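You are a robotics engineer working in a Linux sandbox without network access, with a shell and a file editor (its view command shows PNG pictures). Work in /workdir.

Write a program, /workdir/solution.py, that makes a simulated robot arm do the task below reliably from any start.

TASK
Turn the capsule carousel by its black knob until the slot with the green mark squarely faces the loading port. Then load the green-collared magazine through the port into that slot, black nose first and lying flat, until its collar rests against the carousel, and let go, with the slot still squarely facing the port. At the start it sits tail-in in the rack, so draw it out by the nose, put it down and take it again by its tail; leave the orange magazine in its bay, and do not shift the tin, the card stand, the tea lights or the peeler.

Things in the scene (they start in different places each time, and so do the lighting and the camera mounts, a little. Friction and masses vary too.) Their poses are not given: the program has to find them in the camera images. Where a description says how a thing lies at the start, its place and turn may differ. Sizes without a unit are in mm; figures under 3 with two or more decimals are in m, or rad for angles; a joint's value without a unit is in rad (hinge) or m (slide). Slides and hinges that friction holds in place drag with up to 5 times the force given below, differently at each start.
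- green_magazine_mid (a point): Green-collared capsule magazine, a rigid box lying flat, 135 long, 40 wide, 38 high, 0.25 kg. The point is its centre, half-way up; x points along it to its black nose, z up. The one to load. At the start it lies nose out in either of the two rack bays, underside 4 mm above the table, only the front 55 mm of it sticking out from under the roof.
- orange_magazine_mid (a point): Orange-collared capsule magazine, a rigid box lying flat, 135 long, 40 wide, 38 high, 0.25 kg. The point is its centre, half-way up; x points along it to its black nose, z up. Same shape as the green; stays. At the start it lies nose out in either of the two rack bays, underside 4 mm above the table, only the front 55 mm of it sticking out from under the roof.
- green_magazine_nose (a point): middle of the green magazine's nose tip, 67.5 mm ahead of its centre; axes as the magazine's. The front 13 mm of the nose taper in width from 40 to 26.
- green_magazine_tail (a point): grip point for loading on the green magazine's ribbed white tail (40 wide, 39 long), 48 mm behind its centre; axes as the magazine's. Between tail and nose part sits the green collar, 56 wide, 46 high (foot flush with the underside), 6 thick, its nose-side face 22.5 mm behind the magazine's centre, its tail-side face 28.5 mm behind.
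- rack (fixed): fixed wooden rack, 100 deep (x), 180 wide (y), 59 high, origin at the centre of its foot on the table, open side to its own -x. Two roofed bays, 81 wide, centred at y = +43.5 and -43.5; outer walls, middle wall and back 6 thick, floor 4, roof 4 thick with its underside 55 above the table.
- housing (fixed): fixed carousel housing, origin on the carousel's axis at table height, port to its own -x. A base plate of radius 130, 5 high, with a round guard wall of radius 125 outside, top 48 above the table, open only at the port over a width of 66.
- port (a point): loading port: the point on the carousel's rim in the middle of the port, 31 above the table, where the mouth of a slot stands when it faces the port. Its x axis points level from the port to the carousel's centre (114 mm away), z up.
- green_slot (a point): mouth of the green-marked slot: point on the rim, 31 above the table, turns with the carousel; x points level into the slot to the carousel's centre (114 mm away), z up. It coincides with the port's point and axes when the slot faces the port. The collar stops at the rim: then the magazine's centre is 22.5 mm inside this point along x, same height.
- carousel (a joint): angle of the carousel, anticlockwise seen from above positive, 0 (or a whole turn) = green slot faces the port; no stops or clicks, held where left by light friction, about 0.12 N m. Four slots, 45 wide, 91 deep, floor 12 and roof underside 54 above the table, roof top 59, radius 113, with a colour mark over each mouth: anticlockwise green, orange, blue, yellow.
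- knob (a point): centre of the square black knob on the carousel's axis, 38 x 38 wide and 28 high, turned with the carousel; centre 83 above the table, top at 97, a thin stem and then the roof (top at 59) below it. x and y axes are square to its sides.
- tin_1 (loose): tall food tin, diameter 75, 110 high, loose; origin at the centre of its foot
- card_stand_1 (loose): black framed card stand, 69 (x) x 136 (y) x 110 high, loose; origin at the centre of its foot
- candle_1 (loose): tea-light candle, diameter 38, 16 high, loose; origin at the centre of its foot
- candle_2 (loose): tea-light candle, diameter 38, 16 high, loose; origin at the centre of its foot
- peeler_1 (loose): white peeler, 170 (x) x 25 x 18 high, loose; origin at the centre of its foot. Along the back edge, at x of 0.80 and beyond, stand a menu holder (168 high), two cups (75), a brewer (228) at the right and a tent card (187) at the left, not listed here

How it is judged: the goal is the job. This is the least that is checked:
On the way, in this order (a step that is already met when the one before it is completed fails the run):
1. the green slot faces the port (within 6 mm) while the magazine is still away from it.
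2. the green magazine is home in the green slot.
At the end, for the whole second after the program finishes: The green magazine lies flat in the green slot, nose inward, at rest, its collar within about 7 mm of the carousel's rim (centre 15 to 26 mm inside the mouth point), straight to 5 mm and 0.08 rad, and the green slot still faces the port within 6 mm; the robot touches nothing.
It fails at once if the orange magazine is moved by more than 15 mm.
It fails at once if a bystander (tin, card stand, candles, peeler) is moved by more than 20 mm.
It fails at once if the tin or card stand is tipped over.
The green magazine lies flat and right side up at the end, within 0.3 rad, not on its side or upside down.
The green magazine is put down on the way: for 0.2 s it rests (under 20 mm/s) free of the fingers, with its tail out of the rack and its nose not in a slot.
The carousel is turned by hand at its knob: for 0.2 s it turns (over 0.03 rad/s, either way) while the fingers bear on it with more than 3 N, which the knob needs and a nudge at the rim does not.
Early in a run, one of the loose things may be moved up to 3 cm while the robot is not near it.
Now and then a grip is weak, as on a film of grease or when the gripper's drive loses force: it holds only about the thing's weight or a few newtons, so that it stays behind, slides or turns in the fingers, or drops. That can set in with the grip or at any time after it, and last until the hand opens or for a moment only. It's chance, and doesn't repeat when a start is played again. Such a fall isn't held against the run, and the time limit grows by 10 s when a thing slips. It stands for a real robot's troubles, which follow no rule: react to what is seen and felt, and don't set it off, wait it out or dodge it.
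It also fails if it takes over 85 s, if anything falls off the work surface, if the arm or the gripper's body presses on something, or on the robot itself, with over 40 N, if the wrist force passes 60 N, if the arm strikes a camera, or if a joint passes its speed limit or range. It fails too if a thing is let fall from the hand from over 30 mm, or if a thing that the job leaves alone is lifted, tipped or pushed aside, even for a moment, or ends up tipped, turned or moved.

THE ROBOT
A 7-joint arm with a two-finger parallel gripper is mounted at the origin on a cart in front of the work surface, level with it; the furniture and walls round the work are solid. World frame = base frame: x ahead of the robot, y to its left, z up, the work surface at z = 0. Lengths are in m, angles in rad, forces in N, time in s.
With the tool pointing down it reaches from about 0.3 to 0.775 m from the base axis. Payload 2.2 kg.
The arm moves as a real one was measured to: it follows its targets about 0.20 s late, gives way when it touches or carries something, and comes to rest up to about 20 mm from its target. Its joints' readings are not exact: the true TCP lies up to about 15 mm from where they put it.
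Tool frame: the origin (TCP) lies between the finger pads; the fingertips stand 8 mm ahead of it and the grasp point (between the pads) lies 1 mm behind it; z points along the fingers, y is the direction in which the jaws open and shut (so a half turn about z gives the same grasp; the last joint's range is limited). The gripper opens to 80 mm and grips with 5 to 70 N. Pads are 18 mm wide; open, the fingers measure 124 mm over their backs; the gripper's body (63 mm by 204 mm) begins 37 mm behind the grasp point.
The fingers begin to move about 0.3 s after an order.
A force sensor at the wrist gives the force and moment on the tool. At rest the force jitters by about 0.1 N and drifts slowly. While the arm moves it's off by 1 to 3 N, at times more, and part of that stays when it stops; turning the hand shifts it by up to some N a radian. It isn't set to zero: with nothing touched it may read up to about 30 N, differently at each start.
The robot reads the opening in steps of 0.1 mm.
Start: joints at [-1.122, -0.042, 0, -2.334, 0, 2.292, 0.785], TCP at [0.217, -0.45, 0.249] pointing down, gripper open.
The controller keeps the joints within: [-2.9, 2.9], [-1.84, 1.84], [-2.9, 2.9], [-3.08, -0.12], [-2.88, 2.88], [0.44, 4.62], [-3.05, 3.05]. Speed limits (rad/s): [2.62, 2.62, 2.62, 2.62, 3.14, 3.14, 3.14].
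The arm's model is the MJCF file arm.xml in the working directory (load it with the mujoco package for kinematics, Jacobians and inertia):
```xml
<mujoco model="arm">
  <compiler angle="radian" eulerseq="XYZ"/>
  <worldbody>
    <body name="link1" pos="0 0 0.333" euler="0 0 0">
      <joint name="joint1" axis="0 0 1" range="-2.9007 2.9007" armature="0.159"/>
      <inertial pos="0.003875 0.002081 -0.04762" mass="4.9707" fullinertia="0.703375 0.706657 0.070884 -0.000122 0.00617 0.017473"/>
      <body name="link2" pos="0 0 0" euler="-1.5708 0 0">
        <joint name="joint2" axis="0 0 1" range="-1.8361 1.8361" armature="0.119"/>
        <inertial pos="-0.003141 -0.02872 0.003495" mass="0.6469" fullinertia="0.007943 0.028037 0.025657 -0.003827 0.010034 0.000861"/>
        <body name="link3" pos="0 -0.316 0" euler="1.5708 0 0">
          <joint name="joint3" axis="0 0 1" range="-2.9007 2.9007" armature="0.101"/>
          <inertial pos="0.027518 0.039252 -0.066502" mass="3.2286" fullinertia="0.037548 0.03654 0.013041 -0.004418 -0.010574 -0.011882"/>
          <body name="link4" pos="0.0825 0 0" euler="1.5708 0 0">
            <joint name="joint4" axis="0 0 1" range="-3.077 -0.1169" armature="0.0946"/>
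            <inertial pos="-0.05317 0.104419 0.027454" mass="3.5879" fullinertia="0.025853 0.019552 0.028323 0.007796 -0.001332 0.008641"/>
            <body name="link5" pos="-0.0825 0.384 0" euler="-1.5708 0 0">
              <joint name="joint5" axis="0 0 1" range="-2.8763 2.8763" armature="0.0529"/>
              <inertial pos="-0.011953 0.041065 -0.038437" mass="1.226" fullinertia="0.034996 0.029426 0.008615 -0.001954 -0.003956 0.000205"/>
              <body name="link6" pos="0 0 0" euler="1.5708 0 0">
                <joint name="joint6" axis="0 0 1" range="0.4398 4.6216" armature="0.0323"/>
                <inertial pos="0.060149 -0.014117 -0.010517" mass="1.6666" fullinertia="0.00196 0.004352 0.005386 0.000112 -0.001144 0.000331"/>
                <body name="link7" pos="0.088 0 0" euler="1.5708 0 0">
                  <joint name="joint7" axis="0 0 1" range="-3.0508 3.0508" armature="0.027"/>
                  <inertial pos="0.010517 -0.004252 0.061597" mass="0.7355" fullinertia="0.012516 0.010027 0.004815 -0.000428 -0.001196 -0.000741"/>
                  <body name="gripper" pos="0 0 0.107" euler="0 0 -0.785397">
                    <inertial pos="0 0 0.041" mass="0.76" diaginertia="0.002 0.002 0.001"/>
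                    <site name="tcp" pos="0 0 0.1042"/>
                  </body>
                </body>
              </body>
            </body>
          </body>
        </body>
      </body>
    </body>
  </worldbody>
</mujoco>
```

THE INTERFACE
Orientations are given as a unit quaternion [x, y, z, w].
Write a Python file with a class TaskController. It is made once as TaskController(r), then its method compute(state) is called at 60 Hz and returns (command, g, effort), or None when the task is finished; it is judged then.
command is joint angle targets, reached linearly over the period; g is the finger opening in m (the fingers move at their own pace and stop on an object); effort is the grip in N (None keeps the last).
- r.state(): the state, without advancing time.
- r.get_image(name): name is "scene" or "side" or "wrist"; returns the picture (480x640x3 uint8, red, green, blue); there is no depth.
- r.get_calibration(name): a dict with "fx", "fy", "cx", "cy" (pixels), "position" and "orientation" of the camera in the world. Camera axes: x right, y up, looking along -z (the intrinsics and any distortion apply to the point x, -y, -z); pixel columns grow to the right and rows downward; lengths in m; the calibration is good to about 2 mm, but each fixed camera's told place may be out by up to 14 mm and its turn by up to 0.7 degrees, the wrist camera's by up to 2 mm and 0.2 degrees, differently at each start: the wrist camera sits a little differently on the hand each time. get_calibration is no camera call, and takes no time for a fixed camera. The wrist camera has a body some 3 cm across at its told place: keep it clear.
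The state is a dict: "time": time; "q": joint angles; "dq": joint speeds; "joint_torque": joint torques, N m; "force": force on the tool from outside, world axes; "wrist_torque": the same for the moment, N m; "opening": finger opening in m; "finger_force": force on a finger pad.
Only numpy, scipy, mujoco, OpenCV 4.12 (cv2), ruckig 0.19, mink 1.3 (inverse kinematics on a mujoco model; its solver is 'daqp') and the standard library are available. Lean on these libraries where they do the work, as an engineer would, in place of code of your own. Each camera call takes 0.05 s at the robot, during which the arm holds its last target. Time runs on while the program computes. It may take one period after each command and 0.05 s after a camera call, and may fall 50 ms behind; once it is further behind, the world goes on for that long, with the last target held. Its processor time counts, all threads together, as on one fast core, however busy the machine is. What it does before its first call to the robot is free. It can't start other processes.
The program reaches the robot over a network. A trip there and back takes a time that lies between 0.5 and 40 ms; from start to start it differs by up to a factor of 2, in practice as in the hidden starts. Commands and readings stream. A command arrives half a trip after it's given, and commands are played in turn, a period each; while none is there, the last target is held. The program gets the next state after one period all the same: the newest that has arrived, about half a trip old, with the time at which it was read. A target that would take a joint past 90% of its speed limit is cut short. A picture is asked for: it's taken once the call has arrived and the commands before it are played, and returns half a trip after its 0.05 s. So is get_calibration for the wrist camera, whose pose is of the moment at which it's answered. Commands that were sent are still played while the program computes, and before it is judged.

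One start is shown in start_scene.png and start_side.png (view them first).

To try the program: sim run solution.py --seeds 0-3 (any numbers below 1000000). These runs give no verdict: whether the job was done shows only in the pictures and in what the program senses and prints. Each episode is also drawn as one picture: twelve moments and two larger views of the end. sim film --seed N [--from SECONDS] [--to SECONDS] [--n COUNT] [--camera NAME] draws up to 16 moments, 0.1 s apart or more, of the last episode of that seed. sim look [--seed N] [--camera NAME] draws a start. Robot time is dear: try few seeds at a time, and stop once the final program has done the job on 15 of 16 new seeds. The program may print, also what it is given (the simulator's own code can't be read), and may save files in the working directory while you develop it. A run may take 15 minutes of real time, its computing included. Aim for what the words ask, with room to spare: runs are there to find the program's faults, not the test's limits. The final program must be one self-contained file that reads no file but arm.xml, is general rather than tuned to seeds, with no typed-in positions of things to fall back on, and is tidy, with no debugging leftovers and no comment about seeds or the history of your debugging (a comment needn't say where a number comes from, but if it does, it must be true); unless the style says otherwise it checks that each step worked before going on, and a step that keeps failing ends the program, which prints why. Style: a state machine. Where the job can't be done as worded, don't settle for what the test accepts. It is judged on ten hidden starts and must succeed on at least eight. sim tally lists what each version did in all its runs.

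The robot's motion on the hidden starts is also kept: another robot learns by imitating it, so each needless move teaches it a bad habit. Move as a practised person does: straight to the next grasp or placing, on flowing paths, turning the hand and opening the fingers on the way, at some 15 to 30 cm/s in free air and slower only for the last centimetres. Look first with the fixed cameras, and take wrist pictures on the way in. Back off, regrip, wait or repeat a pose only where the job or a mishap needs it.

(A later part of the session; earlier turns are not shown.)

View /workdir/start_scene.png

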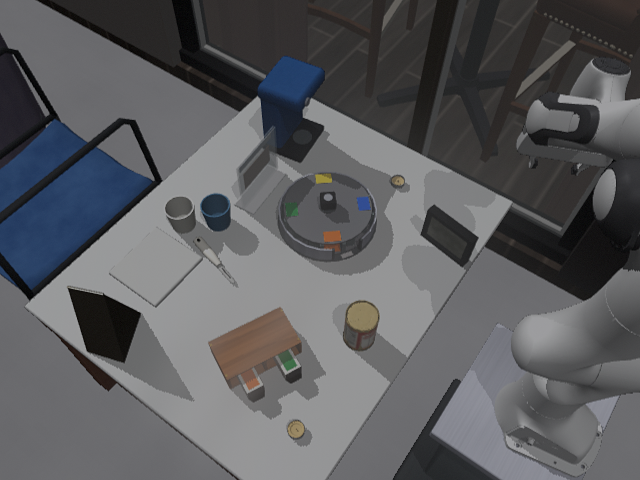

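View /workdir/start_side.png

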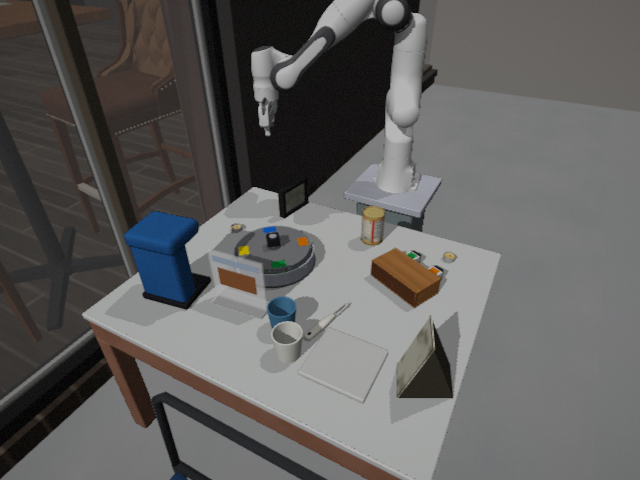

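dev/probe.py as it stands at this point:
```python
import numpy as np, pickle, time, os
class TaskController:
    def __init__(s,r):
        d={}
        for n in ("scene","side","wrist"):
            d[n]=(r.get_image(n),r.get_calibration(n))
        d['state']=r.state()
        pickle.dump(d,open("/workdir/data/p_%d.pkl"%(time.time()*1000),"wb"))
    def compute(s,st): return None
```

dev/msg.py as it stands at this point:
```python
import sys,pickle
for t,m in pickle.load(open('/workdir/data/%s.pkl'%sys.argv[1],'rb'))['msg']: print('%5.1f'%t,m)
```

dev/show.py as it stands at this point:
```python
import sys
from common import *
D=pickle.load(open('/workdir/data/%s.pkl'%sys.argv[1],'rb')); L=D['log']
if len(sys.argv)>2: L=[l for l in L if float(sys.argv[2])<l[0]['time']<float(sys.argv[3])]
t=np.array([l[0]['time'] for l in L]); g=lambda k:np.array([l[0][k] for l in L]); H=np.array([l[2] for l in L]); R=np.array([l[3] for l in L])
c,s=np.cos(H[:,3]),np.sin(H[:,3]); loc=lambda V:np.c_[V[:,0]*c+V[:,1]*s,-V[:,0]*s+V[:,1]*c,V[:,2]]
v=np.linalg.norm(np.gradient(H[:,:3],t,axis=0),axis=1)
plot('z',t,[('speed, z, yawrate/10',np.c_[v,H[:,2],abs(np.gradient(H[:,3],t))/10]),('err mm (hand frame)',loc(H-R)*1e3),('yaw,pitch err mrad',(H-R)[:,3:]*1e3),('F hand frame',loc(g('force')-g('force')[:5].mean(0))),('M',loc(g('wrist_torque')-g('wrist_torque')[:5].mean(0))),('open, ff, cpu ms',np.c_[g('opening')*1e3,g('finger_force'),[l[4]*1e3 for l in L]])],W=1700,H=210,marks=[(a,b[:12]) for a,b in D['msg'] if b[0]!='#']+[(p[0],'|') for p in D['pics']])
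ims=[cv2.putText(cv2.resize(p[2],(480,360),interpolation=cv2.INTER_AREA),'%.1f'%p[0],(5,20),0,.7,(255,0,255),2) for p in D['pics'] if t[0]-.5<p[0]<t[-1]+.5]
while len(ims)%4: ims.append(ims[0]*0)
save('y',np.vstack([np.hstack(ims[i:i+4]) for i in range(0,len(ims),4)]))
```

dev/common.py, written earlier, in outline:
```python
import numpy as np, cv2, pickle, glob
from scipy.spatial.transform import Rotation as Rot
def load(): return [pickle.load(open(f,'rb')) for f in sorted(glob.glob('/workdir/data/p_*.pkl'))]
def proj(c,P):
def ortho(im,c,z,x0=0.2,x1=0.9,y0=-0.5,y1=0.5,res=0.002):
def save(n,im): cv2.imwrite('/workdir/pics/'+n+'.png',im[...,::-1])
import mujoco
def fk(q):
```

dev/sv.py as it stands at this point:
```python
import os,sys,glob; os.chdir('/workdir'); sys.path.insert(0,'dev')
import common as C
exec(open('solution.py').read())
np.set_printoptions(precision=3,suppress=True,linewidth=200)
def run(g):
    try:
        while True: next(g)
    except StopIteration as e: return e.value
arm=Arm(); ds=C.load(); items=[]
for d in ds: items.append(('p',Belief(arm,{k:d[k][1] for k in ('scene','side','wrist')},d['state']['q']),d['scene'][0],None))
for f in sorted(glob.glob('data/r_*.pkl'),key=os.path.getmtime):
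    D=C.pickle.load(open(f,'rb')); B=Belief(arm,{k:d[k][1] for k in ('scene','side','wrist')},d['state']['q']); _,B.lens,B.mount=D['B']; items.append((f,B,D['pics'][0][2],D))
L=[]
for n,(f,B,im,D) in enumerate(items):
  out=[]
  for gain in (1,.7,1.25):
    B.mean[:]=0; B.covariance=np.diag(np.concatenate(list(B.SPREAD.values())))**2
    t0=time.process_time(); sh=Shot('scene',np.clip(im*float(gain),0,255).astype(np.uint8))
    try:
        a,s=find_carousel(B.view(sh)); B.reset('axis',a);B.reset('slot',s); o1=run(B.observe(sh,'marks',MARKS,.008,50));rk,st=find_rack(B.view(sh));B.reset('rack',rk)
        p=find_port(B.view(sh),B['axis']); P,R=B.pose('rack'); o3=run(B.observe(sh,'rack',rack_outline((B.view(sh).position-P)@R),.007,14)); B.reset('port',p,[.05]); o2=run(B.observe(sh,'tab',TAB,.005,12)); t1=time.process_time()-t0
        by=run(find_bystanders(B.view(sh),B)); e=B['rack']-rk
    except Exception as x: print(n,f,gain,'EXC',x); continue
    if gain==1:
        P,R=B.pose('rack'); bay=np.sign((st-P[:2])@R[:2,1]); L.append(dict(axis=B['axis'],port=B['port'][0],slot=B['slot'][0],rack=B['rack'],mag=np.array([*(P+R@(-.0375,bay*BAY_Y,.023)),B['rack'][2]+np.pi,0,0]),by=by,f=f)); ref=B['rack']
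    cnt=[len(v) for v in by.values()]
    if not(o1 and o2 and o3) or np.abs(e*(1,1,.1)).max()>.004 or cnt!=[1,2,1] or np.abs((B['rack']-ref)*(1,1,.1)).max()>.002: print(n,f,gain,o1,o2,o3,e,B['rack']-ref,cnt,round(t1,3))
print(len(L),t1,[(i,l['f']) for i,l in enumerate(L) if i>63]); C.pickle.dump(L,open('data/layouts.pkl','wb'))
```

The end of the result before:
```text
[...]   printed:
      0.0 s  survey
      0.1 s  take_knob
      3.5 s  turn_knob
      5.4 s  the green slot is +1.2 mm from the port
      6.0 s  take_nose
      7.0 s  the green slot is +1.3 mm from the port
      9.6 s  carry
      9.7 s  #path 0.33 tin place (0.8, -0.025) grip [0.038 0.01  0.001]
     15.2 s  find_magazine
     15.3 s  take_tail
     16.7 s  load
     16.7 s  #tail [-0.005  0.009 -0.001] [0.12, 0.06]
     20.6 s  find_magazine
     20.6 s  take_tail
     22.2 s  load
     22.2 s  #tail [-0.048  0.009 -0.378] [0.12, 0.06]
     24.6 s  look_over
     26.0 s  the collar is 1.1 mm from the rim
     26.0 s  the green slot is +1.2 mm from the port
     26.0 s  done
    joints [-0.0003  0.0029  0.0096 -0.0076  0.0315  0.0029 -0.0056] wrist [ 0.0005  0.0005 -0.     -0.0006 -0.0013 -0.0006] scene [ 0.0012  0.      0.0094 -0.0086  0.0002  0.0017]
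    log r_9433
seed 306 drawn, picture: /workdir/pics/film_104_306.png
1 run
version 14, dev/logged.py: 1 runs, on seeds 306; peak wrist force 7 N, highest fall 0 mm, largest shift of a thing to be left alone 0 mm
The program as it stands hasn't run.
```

```bash
cd /workdir; md5sum solution.py; sim run solution.py --seeds 400-405 | grep -v -e survey -e 'printed' -e take_knob; sim tally | tail -1
```

```text
13cd41863858d80db3583c4add3a45a0  solution.py
seed 400: ran (8.17 s)
  peaks (forces smoothed over 0.04 s; joint_speed as a share of its limit): {'wrist_N': 7.49, 'joint_speed': 0.47}
      3.3 s  turn_knob
      6.1 s  the green slot is -1.7 mm from the port
      6.7 s  take_nose
      6.7 s  gave up: the card stand leaves no room to bring the magazine into the port
seed 401: ran (24.59 s, 0.05 s of it while the program computed)
  peaks (forces smoothed over 0.04 s; joint_speed as a share of its limit): {'wrist_N': 7.93, 'joint_speed': 0.52}
      3.6 s  turn_knob
      5.7 s  the green slot is +0.5 mm from the port
      6.3 s  take_nose
      7.4 s  the green slot is +0.4 mm from the port
     10.0 s  carry
     11.2 s  the magazine has slipped or caught
     12.8 s  find_magazine
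     12.9 s  take_tail
     13.0 s  take_nose
     13.7 s  carry
     17.2 s  find_magazine
     17.3 s  take_tail
     19.1 s  load
     22.0 s  look_over
     23.3 s  the collar is 1.3 mm from the rim
     23.3 s  the green slot is +0.0 mm from the port
     23.3 s  done
seed 402: ran (41.62 s, 0.05 s of it while the program computed)
  peaks (forces smoothed over 0.04 s; joint_speed as a share of its limit): {'wrist_N': 21.45, 'joint_speed': 0.61}
      3.6 s  turn_knob
      5.8 s  the green slot is +0.9 mm from the port
      6.4 s  take_nose
      7.5 s  the green slot is +1.2 mm from the port
      9.6 s  carry
     13.3 s  find_magazine
     13.4 s  take_tail
     15.2 s  load
     16.4 s  the nose has caught at the mouth
     18.4 s  the nose has caught at the mouth
     22.4 s  look_over
     23.9 s  take_tail
     25.6 s  load
     26.7 s  the nose has caught at the mouth
     28.7 s  the nose has caught at the mouth
     32.7 s  look_over
     34.1 s  take_tail
     35.9 s  load
     38.9 s  look_over
     40.3 s  the collar is 1.4 mm from the rim
     40.3 s  the green slot is +1.2 mm from the port
     40.3 s  done
seed 403: ran (26.9 s)
  peaks (forces smoothed over 0.04 s; joint_speed as a share of its limit): {'wrist_N': 12.06, 'joint_speed': 0.54}
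      3.4 s  turn_knob
      6.4 s  the green slot is +1.2 mm from the port
      6.9 s  take_nose
      7.9 s  the green slot is -3.1 mm from the port
     10.8 s  carry
     11.1 s  the magazine has slipped or caught
     12.3 s  find_magazine
     12.4 s  take_nose
     13.5 s  carry
     18.5 s  find_magazine
     18.6 s  take_tail
     20.5 s  load
     24.2 s  look_over
     25.6 s  the collar is 1.6 mm from the rim
     25.6 s  the green slot is -3.1 mm from the port
     25.6 s  done
seed 404: ran (23.98 s)
  peaks (forces smoothed over 0.04 s; joint_speed as a share of its limit): {'wrist_N': 8.69, 'joint_speed': 0.53}
      3.8 s  turn_knob
      6.9 s  the green slot is -0.8 mm from the port
      7.4 s  take_nose
      8.5 s  the green slot is -0.7 mm from the port
     11.8 s  carry
     16.3 s  find_magazine
     16.4 s  take_tail
     18.3 s  load
     21.4 s  look_over
     22.7 s  the collar is 1.0 mm from the rim
     22.7 s  the green slot is -0.7 mm from the port
     22.7 s  done
seed 405: ran (23.21 s)
  peaks (forces smoothed over 0.04 s; joint_speed as a share of its limit): {'wrist_N': 9.87, 'joint_speed': 0.57}
      3.6 s  turn_knob
      6.6 s  the green slot is -0.2 mm from the port
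      7.2 s  take_nose
      8.3 s  the green slot is -0.3 mm from the port
     11.0 s  carry
     15.8 s  find_magazine
     15.9 s  take_tail
     17.7 s  load
     20.7 s  look_over
     21.9 s  the collar is 1.2 mm from the rim
     21.9 s  the green slot is -0.8 mm from the port
     21.9 s  done
seed 400 drawn, picture: /workdir/pics/film_110_400.png
seed 401 drawn, picture: /workdir/pics/film_110_401.png
seed 402 drawn, picture: /workdir/pics/film_110_402.png
seed 403 drawn, picture: /workdir/pics/film_110_403.png
seed 404 drawn, picture: /workdir/pics/film_110_404.png
seed 405 drawn, picture: /workdir/pics/film_110_405.png
6 run
version 15, solution.py as it stands: 6 runs, on seeds 400-405; peak wrist force 21 N, highest fall 0 mm, largest shift of a thing to be left alone 0 mm
```

```bash
cd /workdir; sim film --seed 402 --from 15.2 --to 22.5 --n 16 --camera wrist; sim run dev/probe.py --seeds 400 | tail -1; sim run dev/logged.py --seeds 402-403 | grep -e '#tail' -e '#by' -e caught -e log -e slot -e slip -e collar
```

```text
picture: /workdir/pics/part_4_402.png
1 run
      3.1 s  #by True {'tin': [[381, 110]], 'tea light': [[366, 361], [561, -355]], 'card stand': [[360, -267, 2672]]}
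      5.8 s  the green slot is +0.9 mm from the port
      5.9 s  #by False {'tin': [[381, 111]], 'tea light': [[366, 362], [561, -354]], 'card stand': [[360, -266, 2672]]}
      7.5 s  the green slot is +1.2 mm from the port
      9.2 s  #by False {'tin': [[380, 111]], 'tea light': [[366, 362], [560, -354]], 'card stand': [[359, -266, 2672]]}
     15.2 s  #tail [-0.049  0.008 -0.378] [0.0, 0.0]
     19.7 s  the collar is 1.4 mm from the rim
     19.7 s  the green slot is +1.4 mm from the port
    log r_9338
      2.9 s  #by True {'tin': [[377, 114]], 'tea light': [[409, 325]], 'card stand': [[489, -325, 1984]]}
      6.4 s  the green slot is +1.2 mm from the port
      6.5 s  #by False {'tin': [[377, 116]], 'tea light': [[410, 327]], 'card stand': [[489, -323, 1984]]}
      7.9 s  the green slot is -3.1 mm from the port
     10.4 s  #by False {'tin': [[377, 115]], 'tea light': [[410, 326]], 'card stand': [[490, -323, 1984]]}
     17.9 s  #tail [-0.049  0.01  -0.38 ] [0.25, 0.0]
     23.0 s  the collar is 1.5 mm from the rim
     23.0 s  the green slot is -3.0 mm from the port
    log r_6715
```

View /workdir/pics/part_4_402.png

```bash
cd /workdir/dev; python msg.py r_6715 | grep -e marks -e tab; python msg.py r_9338 | tail -14; python show.py r_6715 2 9; cp ../pics/z.png ../pics/w.png; python sv.py | tail -1 | cut -c1-80; python tp.py "[66,64,3,44]"; python - <<'E'
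import cv2,pickle
im=cv2.imread('/workdir/pics/z.png'); cv2.imwrite('/workdir/pics/z.png',im[:420]); print(pickle.load(open('/workdir/data/layouts.pkl','rb'))[66])
E
```

View /workdir/pics/y.png

View /workdir/pics/film_110_400.png

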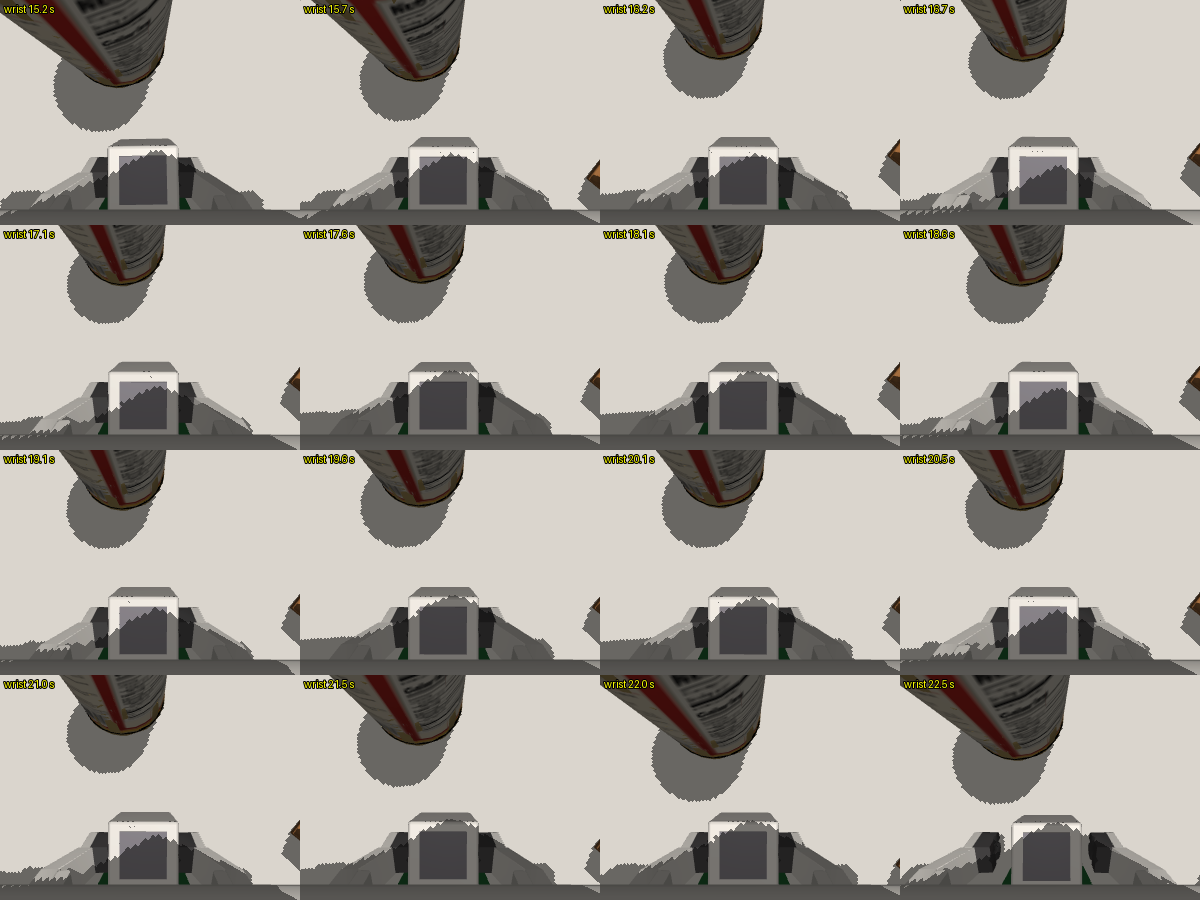

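```text
  0.1 #o marks True [0.5205, -0.1132, 0.0238] j[0, 0, 0, 0, 0, 0, 0]
  0.1 #o tab True [0.5208, -0.1092, 2.68] j[0, 0, 0, 0, 0, 0, 0]
  1.9 #o marks True [0.5188, -0.1136, 0.0221] j[3, 4, 4, -4, 27, -2, 2]
  2.3 #o marks True [0.5193, -0.1123, 0.0222] j[3, 3, 5, -6, 31, -1, -2]
  6.4 #o marks True [0.5196, -0.1108, 2.669] j[2, 4, 7, -4, 33, -4, -3]
  7.9 #o marks True [0.5198, -0.1111, 2.6733] j[1, 5, 7, -3, 33, -5, -3]
  7.9 #o tab True [0.5198, -0.1107, 2.6471] j[1, 5, 8, -3, 31, -5, -3]
 23.0 #o marks True [0.5196, -0.1132, 2.6723] j[-6, 5, 9, -2, 32, -5, -4]
 12.6 #g [ 0.0005  0.0002 -0.0033]
 13.3 find_magazine
 13.4 #o magazine True [0.4972, 0.0186, 0.0186, 5.4662, 0.0017, -0.0003] j[-2, 3, 5, -4, 33, -7, -6]
 13.4 take_tail
 15.2 load
 15.2 #tail [-0.049  0.008 -0.378] [0.0, 0.0]
 15.8 #o magazine True [0.5071, 0.0105, 0.0343, 5.4789, -0.016, 0.003] j[-3, 3, 5, -4, 33, -7, -6]
 15.8 #g [ 0.001   0.0003 -0.022 ]
 18.3 look_over
 19.7 #o marks True [0.6407, -0.1333, 2.3176] j[-6, 4, 8, -3, 29, -5, -4]
 19.7 #o magazine True [0.5769, -0.0658, 0.0308, 5.481, -0.0026, -0.0] j[-6, 4, 8, -3, 29, -5, -4]
 19.7 the collar is 1.4 mm from the rim
 19.7 the green slot is +1.4 mm from the port
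 19.7 done
91 0.023658220000001506 [(64, 'p'), (65, 'p'), (66, 'p'), (67, 'data/r_7349.pkl'
66 rest -1.52 card stand (-0.25, 0.025) (-0.0, -0.38, 0.0) | carry -0.96 card stand 0.00 z 0.120 pitch [-0.089  0.022]  t 0.24 0.67 FAIL
64 rest -0.54 card stand (-0.25, 0.025) (-0.38, -0.25, 0.0) | carry 0.36 card stand 0.00 z 0.072 pitch [-0.018  0.021]  t 0.27 0.69 FAIL
3 rest -1.50 card stand (0.0, 0.0) (-0.0, 0.0, 0.0) | carry -1.27 card stand 0.00 z 0.117 pitch [-0.006  0.011]  t 0.27 0.66 FAIL
44 rest 0.05 card stand (0.0, 0.0) (-0.0, 0.0, 0.0) | carry 0.05 card stand 0.00 z 0.064 pitch [-0.     0.016]  t 0.25 1.25 
{'axis': array([ 0.56081706, -0.23649642]), 'port': np.float64(2.369946133886755), 'slot': np.float64(-1.5798641422265771), 'rack': array([0.60647689, 0.2116271 , 0.20190784]), 'mag': array([0.56101524, 0.24672323, 0.023     , 3.34350049, 0.        ,
       0.        ]), 'by': {'tin': [array([0.35431579, 0.12231579])], 'tea light': [array([ 0.509, -0.407]), array([0.376 , 0.3245])], 'card stand': [array([ 0.38186618, -0.09751133,  2.11189405])]}, 'f': 'p'}
```

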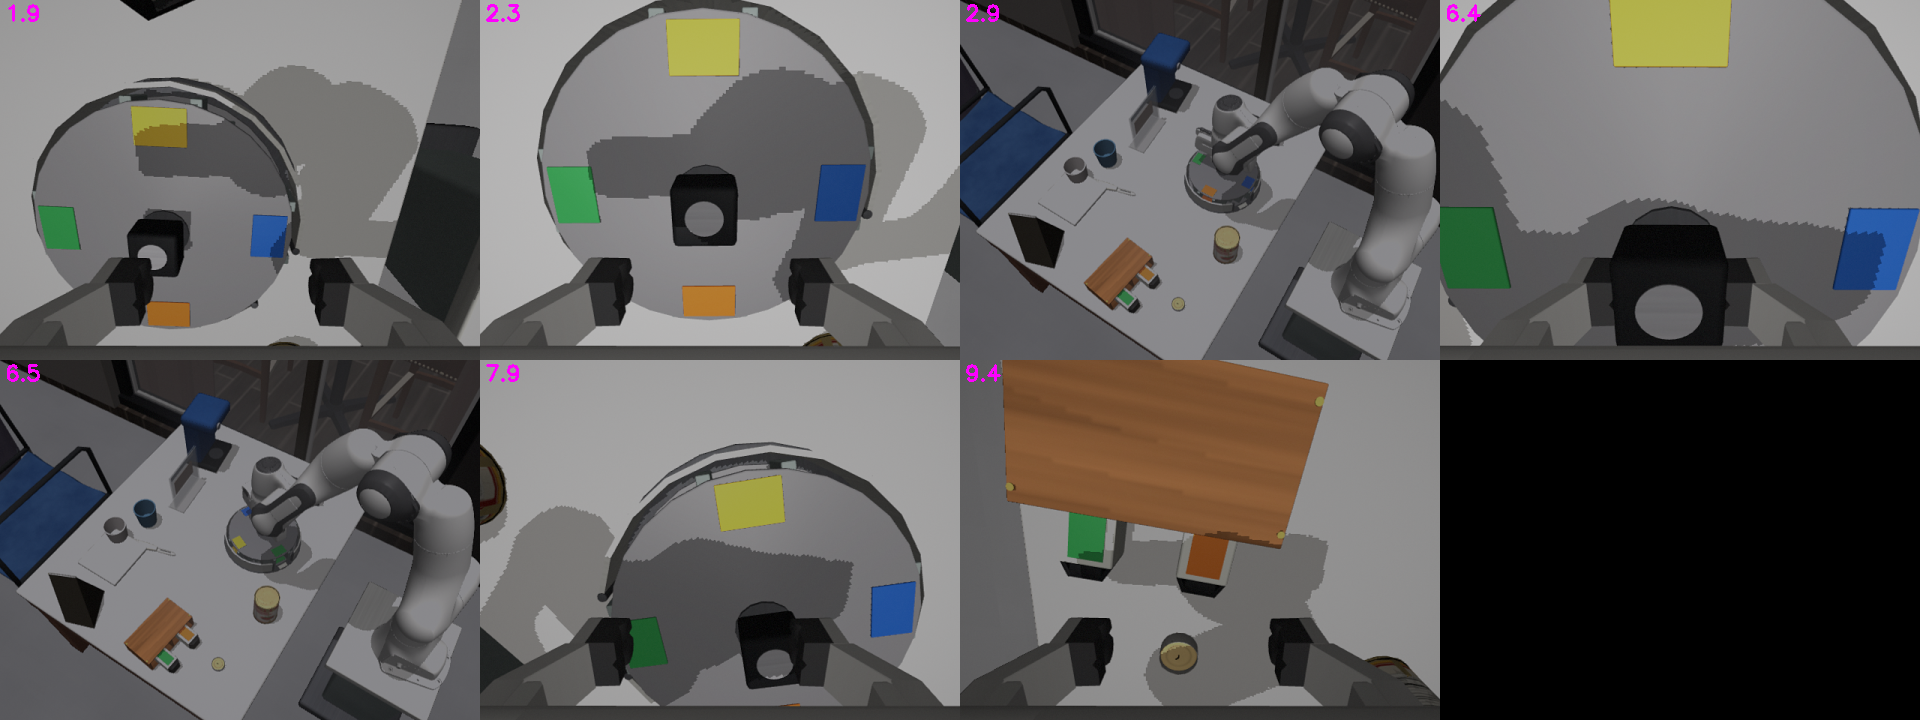

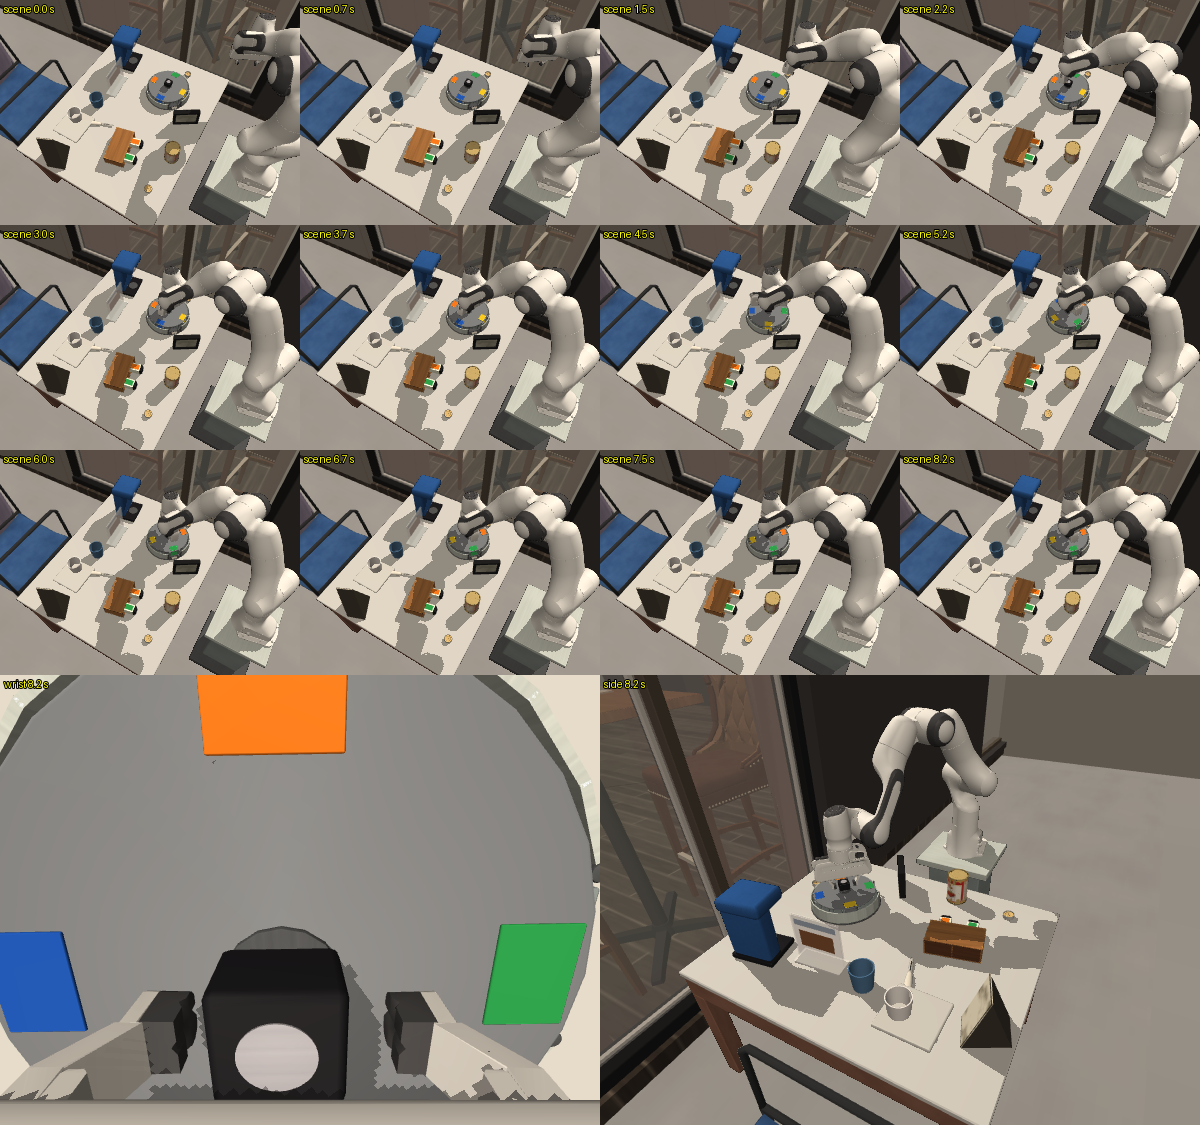

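```bash
cd /workdir/dev; cat > cal.py <<'E'
import os,sys,glob,re; os.chdir('/workdir'); sys.path.insert(0,'dev')
import common as C
exec(open('solution.py').read())
np.set_printoptions(precision=2,suppress=True,linewidth=200)
def run(g):
    try:
        while True: next(g)
    except StopIteration as e: return e.value
arm=Arm(); d=C.load()[0]; R1=[];R2=[];TAILS=[]
STR=Outline(*sides("green", rectangle(STRIPE_X, STRIPE_HALF_WIDTH, STRIPE_Z))); PA=Outline(*PATCH_EDGES)
for f in sorted(glob.glob('data/r_*.pkl'),key=os.path.getmtime):
    D=C.pickle.load(open(f,'rb')); B=Belief(arm,{k:d[k][1] for k in ('scene','side','wrist')},d['state']['q']); mean,B.lens,B.mount=D['B']
    W=[p for p in D['pics'] if p[1]=='wrist']; port0=[p for p in W][0][5][B.index['port']][0]
    def at(p): B.mean=p[5].copy(); B.covariance=np.eye(len(mean))*1e-8
    # tab in passing
    for p in W[2:7]:
        at(p); sh=Shot('wrist',p[2],p[3],p[4]); v=B.view(sh); out,aside,h=(v.position-(*B['axis'],0))@attitude(port0); u=v.project(np.array([*B['axis'],TAB_Z])+.122*heading(port0))
        if 0<u[0]<640 and 0<u[1]<480 and h>.2 and abs(wrap(B['slot'][0]-port0))<.1:
            B.reset('port',port0,[.02]); ok=run(B.observe(sh,'tab',TAB,.004,12)); print(f[5:-4],'tab %.1f out %.0f aside %.0f'%(p[0],out*1e3,aside*1e3),u.round(),ok,'%.1f mm'%((B['port'][0]-port0)*114))
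    for t,m in D['msg']:
        k=re.match(r'#o magazine True (\[.*?\])',m)
        if not k: continue
        pose=np.array(eval(k.group(1))); p=min(W,key=lambda p:abs(p[0]-t)); at(p); sh=Shot('wrist',p[2],p[3],p[4]*0); hand=hand_pose(*arm.pose(p[3]+B['joints'])); g=grip_of(hand,pose)
        if g[0]<-.04 and abs(g[1]-.009)<.004 and pose[2]>.03: TAILS.append((f,B.mean.copy(),B.lens,B.mount,sh,hand,pose))
        if abs(pose[2]-.019)<.001 and abs(pose[4])<.01 and g[0]>.02 and g[1]<.02:
            B.reset('magazine',[*pose[:2],.019,pose[3],0,0],[.003,.003,.001,.02,.001,.001]); run(B.observe(sh,'magazine',STR,.003,13)); v=B.view(sh); P,R=B.pose('magazine')
            fo,px,n,_=PA.search(v,P,R,8,np.zeros((24,2))); u=v.project(PA.points@R.T+P); s=np.linalg.norm(v.project((PA.points+1e-3*PA.outward)@R.T+P)-u,axis=1); e=np.where(fo,((px-u)*n).sum(1)/s,np.nan); R1.append(np.median(e.reshape(4,6),1))
print('patch edges out by mm (right,front,left,back)',np.nanmedian(R1,0),np.nanstd(R1,0),len(R1))
for xs,hw,z in ((PATCH_X,.013,.0195),((-.0613,-.035),.013,.0195),((-.0615,-.0345),.013,.0195),((-.0615,-.0345),.0131,.0195),((-.061,-.035),.0128,.0195),((-.061,-.035),.0132,.0195)):
    o=Outline(*sides('grey',rectangle(xs,hw,z))); r=[]
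    for f,m,B.lens,B.mount,sh,hand,pose in TAILS:
        B.mean=m.copy(); B.covariance=np.eye(len(m))*1e-8; B.reset('magazine',[*pose[:4],0,0],[.005,.005,.005,.03,.1,.02]); ok=run(B.observe(sh,'magazine',o,.004,10)); r.append(B['magazine'][4]*100)
    print(xs,hw,np.array(r))
E
python cal.py 2>&1 | grep -v Warn
```

```text
  print('patch edges out by mm (right,front,left,back)',np.nanmedian(R1,0),np.nanstd(R1,0),len(R1))
  var = nanvar(a, axis=axis, dtype=dtype, out=out, ddof=ddof,
r_7349 tab 7.5 out 130 aside -113 [341. 296.] True 0.8 mm
r_7349 tab 8.2 out 315 aside -173 [637. 317.] False 0.0 mm
r_2328 tab 8.9 out 128 aside -119 [498.   0.] True -1.3 mm
r_16305 tab 8.5 out 116 aside -105 [346. 283.] True -0.3 mm
r_3425 tab 8.1 out 114 aside -108 [478. 183.] True -0.3 mm
r_7568 tab 7.6 out 110 aside -117 [310. 303.] True 0.4 mm
r_5426 tab 9.2 out 48 aside -84 [371. 285.] False 0.0 mm
r_5426 tab 9.7 out 159 aside -155 [494. 283.] True 1.1 mm
r_6407 tab 7.7 out -14 aside -67 [361. 338.] False 0.0 mm
r_6407 tab 8.1 out 68 aside -164 [464. 326.] False 0.0 mm
r_10982 tab 8.0 out 32 aside -44 [300. 253.] False 0.0 mm
r_10982 tab 8.5 out 162 aside -86 [437. 173.] True -0.2 mm
r_5863 tab 8.4 out 113 aside -134 [319. 321.] True 1.2 mm
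r_5863 tab 9.0 out 253 aside -215 [538. 387.] True 1.3 mm
r_3268 tab 7.2 out -57 aside -30 [352. 382.] False 0.0 mm
r_14774 tab 8.2 out 52 aside 23 [405. 202.] False 0.0 mm
r_14776 tab 8.5 out 79 aside -82 [284. 241.] True 0.6 mm
r_14776 tab 8.9 out 177 aside -93 [470. 158.] True 0.8 mm
r_16990 tab 7.2 out 77 aside -105 [274. 293.] True 0.1 mm
r_6162 tab 9.3 out 1 aside -37 [350. 285.] False 0.0 mm
r_2921 tab 9.5 out 17 aside -39 [343. 294.] False 0.0 mm
r_1441 tab 7.2 out 6 aside -47 [359. 306.] False 0.0 mm
r_706 tab 9.0 out 38 aside 18 [432. 196.] False 0.0 mm
r_6094 tab 10.5 out 250 aside -170 [496. 361.] True -0.6 mm
r_9623 tab 8.1 out 49 aside 23 [417. 196.] False 0.0 mm
r_1958 tab 8.1 out 75 aside -104 [270. 292.] True 0.3 mm
r_9785 tab 9.1 out -8 aside -43 [360. 323.] False 0.0 mm
r_9433 tab 7.0 out -36 aside -45 [361. 358.] False 0.0 mm
r_9338 tab 7.5 out 67 aside -105 [271. 297.] True 0.4 mm
r_9338 tab 8.1 out 181 aside -158 [509. 285.] True -0.1 mm
r_6715 tab 7.9 out 14 aside -124 [195. 334.] True -4.0 mm
patch edges out by mm (right,front,left,back) [ nan -0.4  nan  nan] [ nan 0.13  nan  nan] 15
(-0.061, -0.035) 0.013 [-1.71 -0.86 -0.89 -1.39 -1.97 -2.23 -1.77 -1.67 -1.24 -1.38 -1.23]
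(-0.0613, -0.035) 0.013 [-0.46  2.16  2.05 -0.17 -0.73  0.86  1.36 -0.39  1.91  2.01  1.86]
(-0.0615, -0.0345) 0.013 [2.26 8.59 7.99 2.52 2.   7.23 7.75 2.36 8.44 8.7  7.88]
(-0.0615, -0.0345) 0.0131 [1.48 6.74 6.34 1.76 1.25 5.48 5.92 1.57 6.61 7.19 6.23]
(-0.061, -0.035) 0.0128 [-0.03  3.24  3.04  0.24 -0.31  1.9   2.42  0.03  3.05  3.27  2.88]
(-0.061, -0.035) 0.0132 [-3.41 -5.14 -5.14 -3.1  -3.65 -6.8  -5.92 -3.41 -5.61 -6.57 -5.64]
```

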